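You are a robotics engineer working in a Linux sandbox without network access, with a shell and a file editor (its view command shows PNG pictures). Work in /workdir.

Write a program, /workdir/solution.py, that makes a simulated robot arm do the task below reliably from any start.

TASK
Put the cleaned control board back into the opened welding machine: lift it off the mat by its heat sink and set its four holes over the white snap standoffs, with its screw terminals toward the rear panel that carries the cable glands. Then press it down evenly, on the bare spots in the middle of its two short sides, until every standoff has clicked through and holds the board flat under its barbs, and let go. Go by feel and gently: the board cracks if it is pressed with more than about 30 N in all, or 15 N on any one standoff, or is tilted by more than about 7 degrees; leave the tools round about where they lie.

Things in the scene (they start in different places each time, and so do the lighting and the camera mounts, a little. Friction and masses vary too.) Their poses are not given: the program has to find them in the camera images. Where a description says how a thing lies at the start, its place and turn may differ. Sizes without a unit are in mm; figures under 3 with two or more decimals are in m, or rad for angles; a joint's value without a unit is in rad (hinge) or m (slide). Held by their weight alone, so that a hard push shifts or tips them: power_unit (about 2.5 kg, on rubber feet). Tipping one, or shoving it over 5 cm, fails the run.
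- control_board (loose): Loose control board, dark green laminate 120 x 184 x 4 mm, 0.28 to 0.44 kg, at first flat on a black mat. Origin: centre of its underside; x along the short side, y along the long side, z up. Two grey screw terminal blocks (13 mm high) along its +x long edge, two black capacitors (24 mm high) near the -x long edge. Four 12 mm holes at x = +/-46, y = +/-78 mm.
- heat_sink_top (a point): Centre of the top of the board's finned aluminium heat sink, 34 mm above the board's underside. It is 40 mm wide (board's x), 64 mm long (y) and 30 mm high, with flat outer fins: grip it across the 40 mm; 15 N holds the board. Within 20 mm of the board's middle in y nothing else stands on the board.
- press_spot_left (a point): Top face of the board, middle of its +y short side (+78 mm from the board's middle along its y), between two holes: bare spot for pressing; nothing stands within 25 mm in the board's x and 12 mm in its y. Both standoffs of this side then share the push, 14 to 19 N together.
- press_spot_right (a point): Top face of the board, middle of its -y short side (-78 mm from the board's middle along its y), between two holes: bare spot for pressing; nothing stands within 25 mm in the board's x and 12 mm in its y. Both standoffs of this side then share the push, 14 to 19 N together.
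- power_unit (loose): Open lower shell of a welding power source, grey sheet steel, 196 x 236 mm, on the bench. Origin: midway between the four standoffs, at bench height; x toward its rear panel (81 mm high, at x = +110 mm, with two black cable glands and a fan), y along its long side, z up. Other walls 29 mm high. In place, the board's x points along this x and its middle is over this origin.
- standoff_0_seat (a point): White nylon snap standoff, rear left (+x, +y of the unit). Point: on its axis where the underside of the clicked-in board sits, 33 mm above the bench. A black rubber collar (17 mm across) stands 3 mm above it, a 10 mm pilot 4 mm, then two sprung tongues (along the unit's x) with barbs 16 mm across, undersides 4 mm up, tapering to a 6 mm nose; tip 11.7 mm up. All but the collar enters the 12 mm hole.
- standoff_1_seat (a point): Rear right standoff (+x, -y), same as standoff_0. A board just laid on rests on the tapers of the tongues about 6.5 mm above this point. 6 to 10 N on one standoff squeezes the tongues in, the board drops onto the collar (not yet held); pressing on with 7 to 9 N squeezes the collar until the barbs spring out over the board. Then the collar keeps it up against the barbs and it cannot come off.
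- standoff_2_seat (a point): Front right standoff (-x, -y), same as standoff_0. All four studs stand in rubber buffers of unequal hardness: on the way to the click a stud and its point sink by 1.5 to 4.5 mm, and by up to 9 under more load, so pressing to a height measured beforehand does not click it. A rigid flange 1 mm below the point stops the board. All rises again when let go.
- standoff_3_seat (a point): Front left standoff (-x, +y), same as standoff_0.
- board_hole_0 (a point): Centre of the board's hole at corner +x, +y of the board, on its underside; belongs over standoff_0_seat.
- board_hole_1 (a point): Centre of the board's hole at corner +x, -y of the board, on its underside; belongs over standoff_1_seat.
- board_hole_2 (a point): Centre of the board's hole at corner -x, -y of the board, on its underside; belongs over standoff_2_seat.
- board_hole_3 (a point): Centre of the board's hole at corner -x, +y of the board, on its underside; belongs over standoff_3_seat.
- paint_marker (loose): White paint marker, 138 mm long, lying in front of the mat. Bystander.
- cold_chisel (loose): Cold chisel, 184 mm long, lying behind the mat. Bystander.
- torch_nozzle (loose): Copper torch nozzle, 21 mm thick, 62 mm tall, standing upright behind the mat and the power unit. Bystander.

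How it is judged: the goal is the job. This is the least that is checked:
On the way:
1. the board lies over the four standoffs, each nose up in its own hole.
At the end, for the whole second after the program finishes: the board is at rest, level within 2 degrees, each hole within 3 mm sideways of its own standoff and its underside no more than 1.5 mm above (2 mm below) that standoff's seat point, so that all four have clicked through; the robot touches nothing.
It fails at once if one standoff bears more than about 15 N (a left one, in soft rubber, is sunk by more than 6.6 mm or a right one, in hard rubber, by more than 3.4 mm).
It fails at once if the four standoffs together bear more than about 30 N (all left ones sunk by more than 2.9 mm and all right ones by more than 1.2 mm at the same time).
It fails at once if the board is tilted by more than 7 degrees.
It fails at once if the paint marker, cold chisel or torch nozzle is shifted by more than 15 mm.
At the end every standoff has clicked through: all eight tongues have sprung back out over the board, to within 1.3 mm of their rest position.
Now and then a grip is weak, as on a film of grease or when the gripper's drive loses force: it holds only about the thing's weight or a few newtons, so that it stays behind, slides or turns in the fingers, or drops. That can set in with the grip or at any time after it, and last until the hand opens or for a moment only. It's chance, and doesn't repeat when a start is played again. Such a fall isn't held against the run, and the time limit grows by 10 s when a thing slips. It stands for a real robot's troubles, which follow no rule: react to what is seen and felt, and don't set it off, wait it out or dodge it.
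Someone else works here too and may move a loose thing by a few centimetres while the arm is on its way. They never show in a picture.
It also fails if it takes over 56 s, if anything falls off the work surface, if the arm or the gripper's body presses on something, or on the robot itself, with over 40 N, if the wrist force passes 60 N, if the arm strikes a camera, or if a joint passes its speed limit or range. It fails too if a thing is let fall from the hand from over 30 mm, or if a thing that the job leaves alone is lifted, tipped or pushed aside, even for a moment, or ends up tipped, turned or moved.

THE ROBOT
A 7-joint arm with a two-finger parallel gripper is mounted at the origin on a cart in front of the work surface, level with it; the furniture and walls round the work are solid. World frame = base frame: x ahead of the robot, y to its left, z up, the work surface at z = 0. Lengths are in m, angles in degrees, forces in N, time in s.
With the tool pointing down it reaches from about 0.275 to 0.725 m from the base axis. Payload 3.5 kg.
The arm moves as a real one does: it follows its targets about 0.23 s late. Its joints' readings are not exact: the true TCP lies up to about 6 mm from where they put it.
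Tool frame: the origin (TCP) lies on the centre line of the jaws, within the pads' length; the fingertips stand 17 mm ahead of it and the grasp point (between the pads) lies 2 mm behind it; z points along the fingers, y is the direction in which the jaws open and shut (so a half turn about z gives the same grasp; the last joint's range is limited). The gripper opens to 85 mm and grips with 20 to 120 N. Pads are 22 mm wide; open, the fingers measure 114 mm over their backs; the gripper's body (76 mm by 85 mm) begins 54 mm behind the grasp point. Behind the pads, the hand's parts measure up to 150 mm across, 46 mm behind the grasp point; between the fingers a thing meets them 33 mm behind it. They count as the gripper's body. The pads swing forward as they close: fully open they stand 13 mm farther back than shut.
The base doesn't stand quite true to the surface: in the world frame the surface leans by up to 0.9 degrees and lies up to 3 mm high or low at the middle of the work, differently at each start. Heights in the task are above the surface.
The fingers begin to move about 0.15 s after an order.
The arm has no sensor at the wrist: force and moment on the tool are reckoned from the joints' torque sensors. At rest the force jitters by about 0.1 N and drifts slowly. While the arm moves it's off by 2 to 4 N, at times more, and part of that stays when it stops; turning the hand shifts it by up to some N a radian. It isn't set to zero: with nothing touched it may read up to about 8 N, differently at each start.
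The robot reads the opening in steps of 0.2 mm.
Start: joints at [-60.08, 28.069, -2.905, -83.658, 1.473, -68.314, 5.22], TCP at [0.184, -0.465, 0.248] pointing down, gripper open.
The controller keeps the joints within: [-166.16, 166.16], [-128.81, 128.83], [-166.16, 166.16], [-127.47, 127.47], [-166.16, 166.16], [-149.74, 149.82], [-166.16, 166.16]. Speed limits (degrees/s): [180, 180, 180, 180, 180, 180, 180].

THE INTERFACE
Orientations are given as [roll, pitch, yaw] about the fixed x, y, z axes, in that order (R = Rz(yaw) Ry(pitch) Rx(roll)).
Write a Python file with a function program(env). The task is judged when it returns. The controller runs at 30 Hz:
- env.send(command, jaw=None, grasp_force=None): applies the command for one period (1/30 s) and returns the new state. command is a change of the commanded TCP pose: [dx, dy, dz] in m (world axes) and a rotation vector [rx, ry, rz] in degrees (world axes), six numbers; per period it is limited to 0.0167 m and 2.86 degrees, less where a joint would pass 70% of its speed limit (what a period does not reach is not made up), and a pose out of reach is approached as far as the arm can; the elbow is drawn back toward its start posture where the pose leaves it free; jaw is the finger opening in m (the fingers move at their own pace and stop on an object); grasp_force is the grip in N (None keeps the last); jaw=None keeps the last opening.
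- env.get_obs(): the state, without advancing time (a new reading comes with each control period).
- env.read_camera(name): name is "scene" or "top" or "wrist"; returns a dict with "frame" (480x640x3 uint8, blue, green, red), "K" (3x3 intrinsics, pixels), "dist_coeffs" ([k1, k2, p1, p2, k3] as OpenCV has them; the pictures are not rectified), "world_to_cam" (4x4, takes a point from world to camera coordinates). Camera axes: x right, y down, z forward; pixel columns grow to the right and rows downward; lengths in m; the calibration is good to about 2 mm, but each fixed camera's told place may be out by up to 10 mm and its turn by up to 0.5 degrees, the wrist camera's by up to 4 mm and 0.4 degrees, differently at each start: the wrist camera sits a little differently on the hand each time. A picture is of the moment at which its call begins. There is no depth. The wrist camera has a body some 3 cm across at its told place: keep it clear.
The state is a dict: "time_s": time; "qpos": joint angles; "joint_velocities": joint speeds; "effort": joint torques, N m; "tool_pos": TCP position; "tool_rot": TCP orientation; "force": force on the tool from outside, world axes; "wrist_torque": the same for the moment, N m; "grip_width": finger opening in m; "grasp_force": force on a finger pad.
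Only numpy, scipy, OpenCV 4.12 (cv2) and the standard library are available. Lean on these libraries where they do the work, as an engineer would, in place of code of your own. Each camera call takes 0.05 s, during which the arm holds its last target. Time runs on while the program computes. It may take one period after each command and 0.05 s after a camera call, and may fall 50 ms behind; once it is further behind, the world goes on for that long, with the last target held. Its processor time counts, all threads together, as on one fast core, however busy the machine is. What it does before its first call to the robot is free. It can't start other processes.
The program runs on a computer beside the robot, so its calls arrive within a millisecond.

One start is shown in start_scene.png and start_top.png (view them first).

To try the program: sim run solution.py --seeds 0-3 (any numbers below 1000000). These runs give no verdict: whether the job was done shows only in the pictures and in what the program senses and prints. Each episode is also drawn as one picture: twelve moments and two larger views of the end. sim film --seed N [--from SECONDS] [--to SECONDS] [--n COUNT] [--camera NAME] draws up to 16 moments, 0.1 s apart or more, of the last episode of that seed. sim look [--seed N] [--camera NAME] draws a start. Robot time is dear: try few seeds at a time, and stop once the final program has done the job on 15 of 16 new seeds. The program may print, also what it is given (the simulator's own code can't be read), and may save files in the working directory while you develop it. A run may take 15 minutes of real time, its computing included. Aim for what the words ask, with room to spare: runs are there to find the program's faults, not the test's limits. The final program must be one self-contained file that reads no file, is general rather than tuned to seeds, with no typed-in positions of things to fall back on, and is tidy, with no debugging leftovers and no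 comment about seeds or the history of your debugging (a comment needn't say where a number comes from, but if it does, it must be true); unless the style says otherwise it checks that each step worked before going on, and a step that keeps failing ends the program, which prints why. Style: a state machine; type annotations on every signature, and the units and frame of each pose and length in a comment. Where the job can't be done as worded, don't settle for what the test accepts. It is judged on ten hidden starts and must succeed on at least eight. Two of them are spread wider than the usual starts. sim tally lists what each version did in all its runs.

```bash
cd /workdir; ls -la; sim --help; nproc; python3 -c "import cv2,scipy;print(cv2.__version__,scipy.__version__)"
```

View /workdir/start_scene.png

View /workdir/start_top.png

```text
total 844
drwxr-xr-x  3 agent agent   4096 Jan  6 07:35 .
drwxr-xr-x 23 root  root    4096 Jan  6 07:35 ..
drwxr-xr-x  2 agent agent   4096 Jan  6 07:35 pics
-rw-r--r--  1 agent agent 438551 Jan  1  1970 start_scene.png
-rw-r--r--  1 agent agent 407428 Jan  1  1970 start_top.png
usage: sim [-h] {run,look,film,tally} ...

positional arguments:
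  {run,look,film,tally}

options:
  -h, --help            show this help message and exit
4
4.12.0 1.16.1
```

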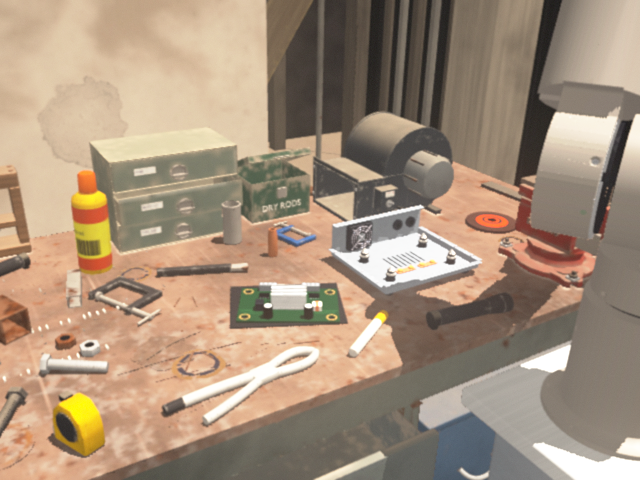

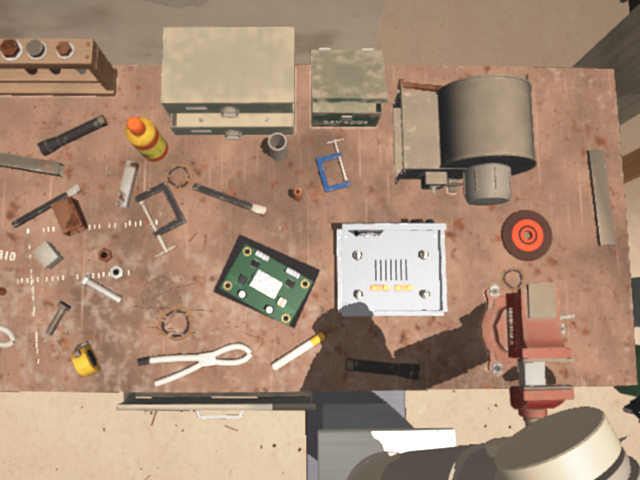

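```bash
cd /workdir; for c in run look film tally; do sim $c --help; done; ls pics; for s in 1 2 3 4 5 6; do sim look --seed $s --camera top; done; sim look --seed 1 --camera wrist; sim tally
```

```text
usage: sim run [-h] [--seeds SEEDS] [--film] program

positional arguments:
  program

options:
  -h, --help     show this help message and exit
  --seeds SEEDS
  --film
usage: sim look [-h] [--seed SEED] [--camera CAMERA]

options:
  -h, --help       show this help message and exit
  --seed SEED
  --camera CAMERA
usage: sim film [-h] [--seed SEED] [--from START] [--to STOP] [--n N]
                [--camera CAMERA]

options:
  -h, --help       show this help message and exit
  --seed SEED
  --from START
  --to STOP
  --n N
  --camera CAMERA
usage: sim tally [-h] [program]

positional arguments:
  program

options:
  -h, --help  show this help message and exit
picture: /workdir/pics/look_1.png
picture: /workdir/pics/look_2.png
picture: /workdir/pics/look_3.png
picture: /workdir/pics/look_4.png
picture: /workdir/pics/look_5.png
picture: /workdir/pics/look_6.png
picture: /workdir/pics/look_7.png
no runs yet
```

```bash
cd /workdir; python3 -c "
import cv2,numpy as np
I=[cv2.imread(f'pics/look_{i}.png') for i in range(1,8)]
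print([i.shape for i in I])
cv2.imwrite('m.png',np.vstack([np.hstack(I[0:2]),np.hstack(I[2:4]),np.hstack(I[4:6])]))"
```

View /workdir/m.png

View /workdir/pics/look_7.png

```text
[(480, 640, 3), (480, 640, 3), (480, 640, 3), (480, 640, 3), (480, 640, 3), (480, 640, 3), (480, 640, 3)]
```

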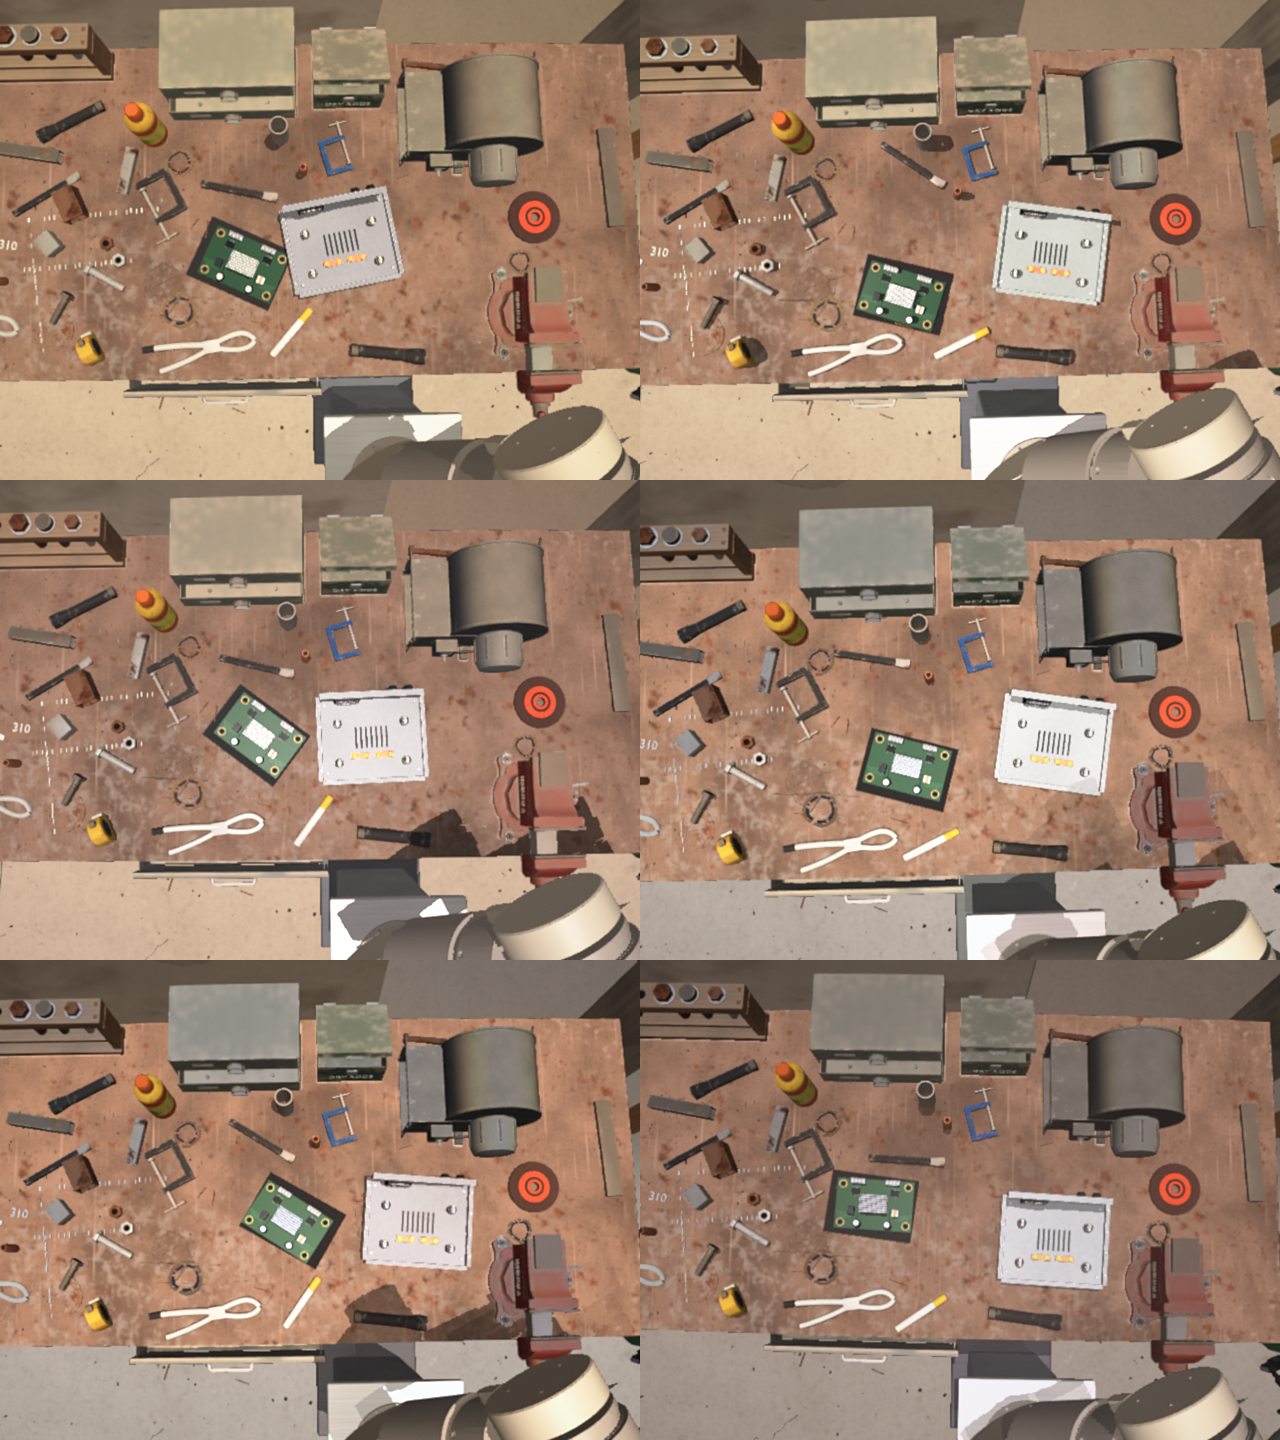

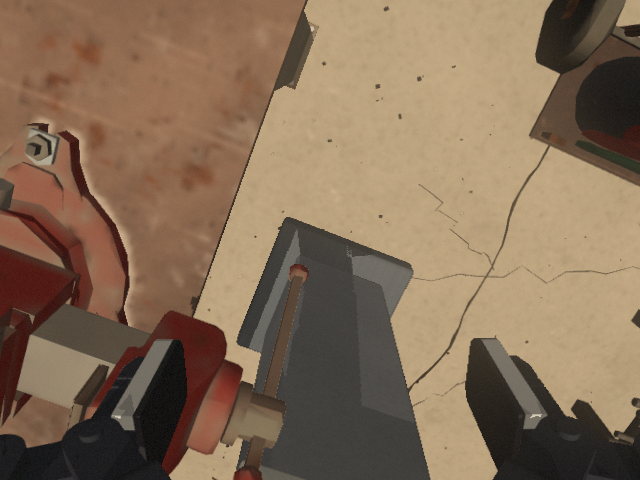

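```bash
cd /workdir; mkdir -p dev; cat > dev/p0.py <<'E'
import numpy as np, pickle
from scipy.spatial.transform import Rotation as R
def program(env):
    np.set_printoptions(precision=4,suppress=True)
    o=env.get_obs(); print(o)
    D={}
    for n in ['top','scene','wrist']:
        c=env.read_camera(n); D[n]=c; print(n,c['K'],c['dist_coeffs'],np.linalg.inv(c['world_to_cam']),c.keys())
    T=np.eye(4);T[:3,:3]=R.from_euler('xyz',o['tool_rot'],degrees=True).as_matrix();T[:3,3]=o['tool_pos']
    print(np.linalg.inv(T)@np.linalg.inv(D['wrist']['world_to_cam']))
    pickle.dump(D,open('/workdir/dev/p0.pkl','wb'))
E
time sim run dev/p0.py --seeds 1
```

```text
seed 1: ran (1.45 s)
  peaks (forces smoothed over 0.04 s; joint_speed as a share of its limit): {'wrist_N': 0.07, 'joint_speed': 0.0}
  printed:
    {'time_s': 0.0, 'qpos': array([-60.0856,  28.0719,  -2.8108, -84.0308,   1.5294, -68.3124,
             5.2196]), 'joint_velocities': array([-0.0664, -0.0274,  0.2145,  0.1408,  0.0985,  0.1254,  0.0701]), 'effort': array([  1.432 , -75.6658,  -6.8434,  22.1726,  -1.5876,  -0.7932,
            -0.0216]), 'tool_pos': array([ 0.1836, -0.4619,  0.2461]), 'tool_rot': array([-179.94  ,    0.3874,  -68.3596]), 'force': array([ 0.0858, -4.5608, -1.5487]), 'wrist_torque': array([ 0.0108, -0.0016, -0.0244]), 'grasp_force': 0.0, 'grip_width': 0.085324}
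    top [[583.6033   0.     311.514 ]
     [  0.     583.6033 248.086 ]
     [  0.       0.       1.    ]] [-0.0676  0.      0.      0.      0.    ] [[-0.0191 -0.9976  0.0672  0.4415]
     [-0.9998  0.0188 -0.0048  0.1985]
     [ 0.0035 -0.0672 -0.9977  1.3577]
     [ 0.      0.      0.      1.    ]] dict_keys(['frame', 'K', 'dist_coeffs', 'world_to_cam'])
    scene [[638.9912   0.     317.2663]
     [  0.     638.9912 246.6051]
     [  0.       0.       1.    ]] [0.0176 0.     0.     0.     0.    ] [[-0.5088 -0.3952  0.7648 -0.3898]
     [-0.8609  0.2334 -0.4522  0.7762]
     [ 0.0002 -0.8885 -0.4589  0.6236]
     [ 0.      0.      0.      1.    ]] dict_keys(['frame', 'K', 'dist_coeffs', 'world_to_cam'])
    wrist [[497.414    0.     318.2961]
     [  0.     497.414  236.4986]
     [  0.       0.       1.    ]] [-0.0643  0.      0.      0.      0.    ] [[-0.9294 -0.3486 -0.1214  0.2186]
     [-0.3691  0.8782  0.3043 -0.5364]
     [ 0.0006  0.3276 -0.9448  0.3716]
     [ 0.      0.      0.      1.    ]] dict_keys(['frame', 'K', 'dist_coeffs', 'world_to_cam'])
    [[ 0.0004 -0.947  -0.3212  0.0813]
     [ 1.     -0.0002  0.0017 -0.0052]
     [-0.0016 -0.3212  0.947  -0.1261]
     [ 0.      0.      0.      1.    ]]
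1 run

real	0m9.696s
user	0m0.067s
sys	0m0.020s
```

```bash
cd /workdir; cat > dev/p1.py <<'E'
import numpy as np, pickle, cv2
from scipy.spatial.transform import Rotation as R
def program(env):
    np.set_printoptions(precision=4,suppress=True)
    o=env.get_obs(); S={'p':o['tool_pos'].copy(),'R':R.from_euler('xyz',o['tool_rot'],degrees=True)}
    L=[];D={}
    def send(c,**k):
        o=env.send(c,**k); L.append((dict(o),S['p'].copy())); return o
    def move(p,yaw,T,**k):
        p=np.array(p);R1=R.from_euler('xyz',[180,0,yaw],degrees=True);p0=S['p'].copy();rv=(R1*S['R'].inv()).as_rotvec(degrees=True)
        n=int(T*30);s=np.linspace(0,1,n+1);s=s**3*(10-15*s+6*s*s)
        for d in np.diff(s):
            S['p']=S['p']+d*(p-p0);send(np.r_[d*(p-p0),d*rv],**k)
        S['R']=R1
    def wait(T,**k):
        for i in range(int(T*30)): send(np.zeros(6),**k)
    def snap(n):
        D[n]=(env.read_camera('wrist'),env.get_obs()); o=D[n][1]; print(n,o['tool_pos']-S['p'],o['tool_rot'],o['force'],o['qpos'])
        cv2.imwrite(f'/workdir/dev/{n}.png',D[n][0]['frame'])
    c=env.read_camera('top');D['top']=(c,o)
    def px(u,v,z):
        n=cv2.undistortPoints(np.array([[[u,v]]],float),c['K'],c['dist_coeffs'])[0,0];T=np.linalg.inv(c['world_to_cam']);d=T[:3,:3]@np.r_[n,1];return T[:3,3]+d*(z-T[2,3])/d[2]
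    u=px(341,247,.02);b=px(241,263,.02);print(u,b)
    move([u[0],u[1],.2],-80,2.2);wait(.6);snap('u1')
    move([u[0],u[1]+.03,.13],-80,1);wait(.6);snap('u2')
    move([u[0],u[1]+.04,.09],-80,1);wait(.6);snap('u3')
    move([b[0],b[1],.16],-115,1.5);wait(.6,jaw=0);snap('b1')
    move([b[0],b[1],.10],-115,1);wait(.6);snap('b2')
    pickle.dump((D,L),open('/workdir/dev/p1.pkl','wb'))
E
sim run dev/p1.py --seeds 1; cd dev; python3 -c "
import cv2,numpy as np
I=[cv2.imread(f'{i}.png') for i in 'u1 u2 u3 b1 b2 b2'.split()]
cv2.imwrite('../m.png',np.vstack([np.hstack(I[0:2]),np.hstack(I[2:4]),np.hstack(I[4:6])]))"
```

View /workdir/m.png

```text
seed 1: ran (11.3 s)
  peaks (forces smoothed over 0.04 s; joint_speed as a share of its limit): {'wrist_N': 0.95, 'joint_speed': 0.46}
  printed:
    [0.5327 0.1243 0.02  ] [0.5003 0.3546 0.02  ]
    u1 [-0.0164 -0.0313  0.0045] [179.9441  -0.4036 -80.0686] [-1.884  -3.3964 -2.5408] [ 14.3592  31.5524   3.4789 -85.1721  -2.4736 -63.4515  98.5039]
    u2 [-0.017  -0.0314  0.0042] [179.8716  -0.3968 -80.0698] [-1.4214 -3.7227 -2.0787] [ 19.1482  38.1206   0.8885 -87.7124  -1.1285 -54.3705 100.5778]
    u3 [-0.0173 -0.0315  0.004 ] [179.8433  -0.4027 -80.0627] [-1.9918 -4.3542 -0.1793] [ 21.0007  42.2529  -0.4375 -88.4708  -0.0949 -49.5062 100.8017]
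    b1 [-0.016  -0.0306  0.0043] [ 179.9558   -0.3638 -115.0253] [-3.3028 -6.0903 -0.5452] [ 41.0162  43.8852  -3.1043 -71.2901   2.2363 -65.2295 152.8537]
    b2 [-0.0164 -0.0312  0.0041] [ 179.9298   -0.4142 -115.0477] [-4.2207 -4.5648 -0.3523] [ 40.3333  47.5868  -1.8068 -75.3719   1.4429 -57.4671 153.3777]
seed 1 drawn, picture: /workdir/pics/film_2_1.png
1 run
```

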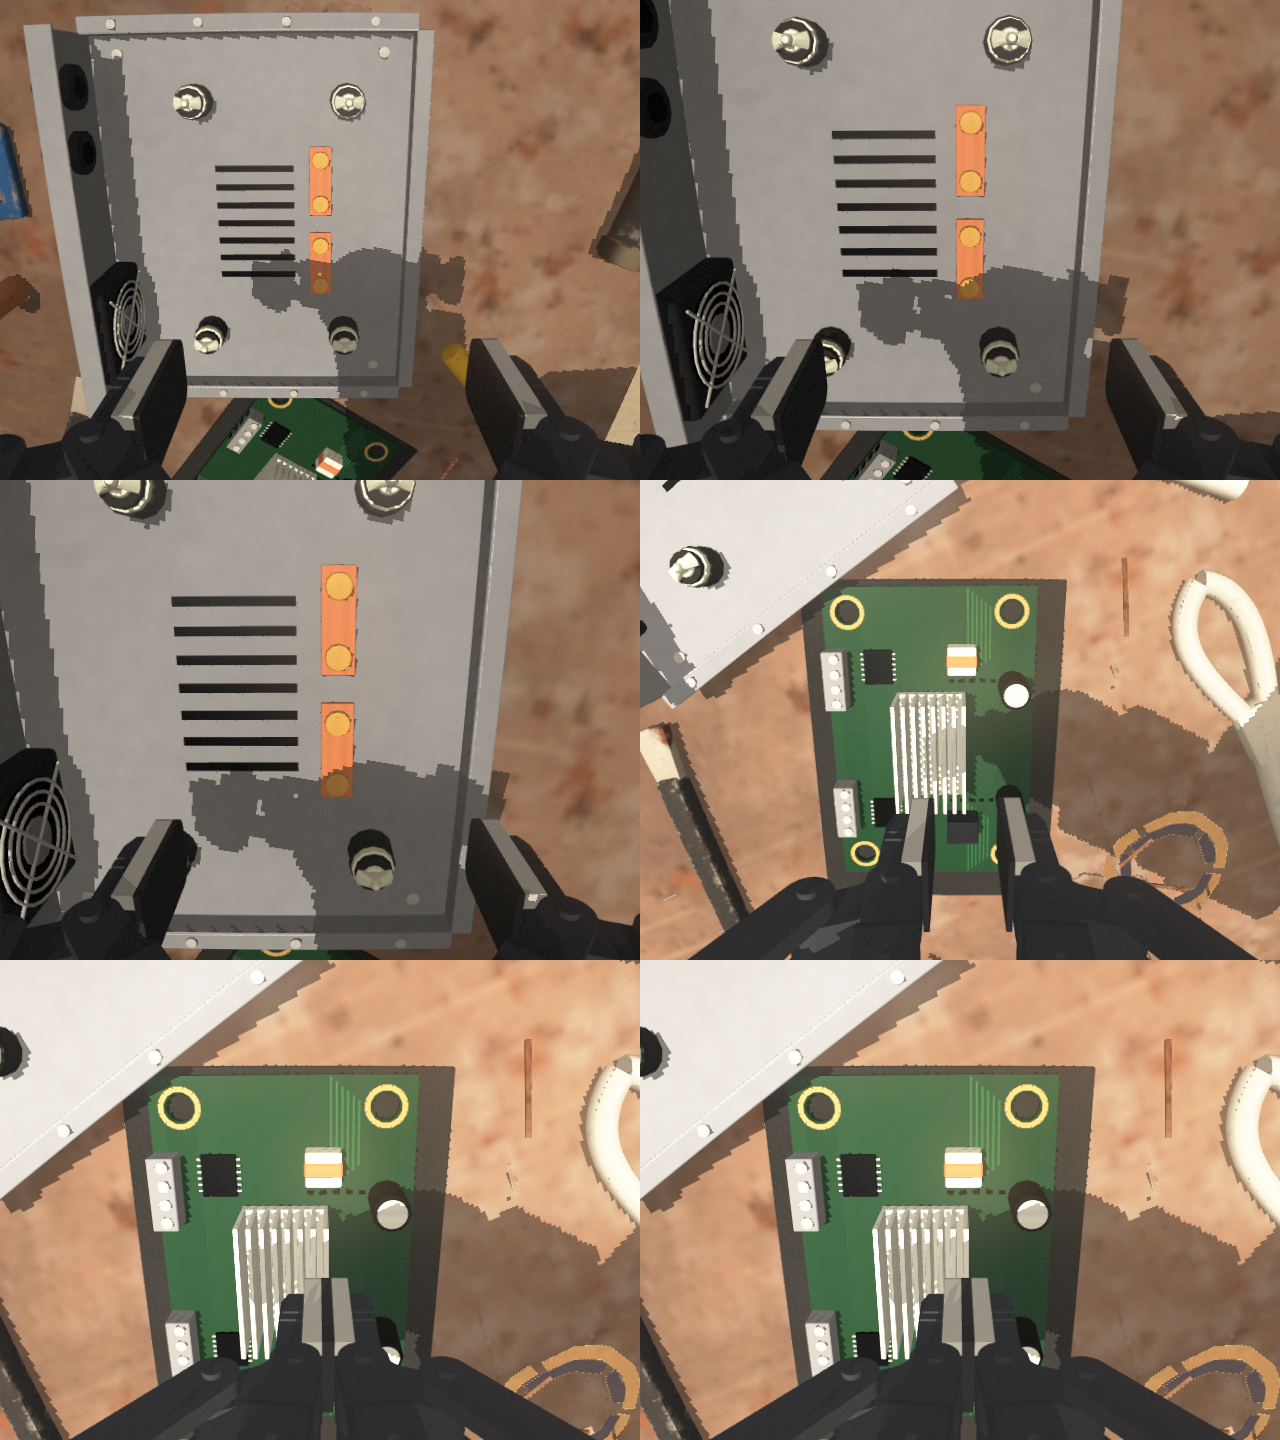

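```bash
cd /workdir/dev; python3 -c "
import cv2,numpy as np
def cr(n,x,y,r=40): return cv2.resize(cv2.imread(n+'.png')[max(y-r,0):max(y-r,0)+2*r,x-r:x+r],(400,400),interpolation=cv2.INTER_CUBIC)
cv2.imwrite('../m.png',np.vstack([np.hstack([cr('u1',192,102),cr('u1',348,102),cr('u1',211,334),cr('u1',343,334)]),np.hstack([cr('u2',158,42),cr('u2',368,42),cr('u3',372,860-480),cr('b1',56,88)]),np.hstack([cr('b2',178,148),cr('b2',386,146),cr('b2',326,350),cr('b1',224,372)])]))"
```

View /workdir/m.png

View /workdir/pics/film_2_1.png

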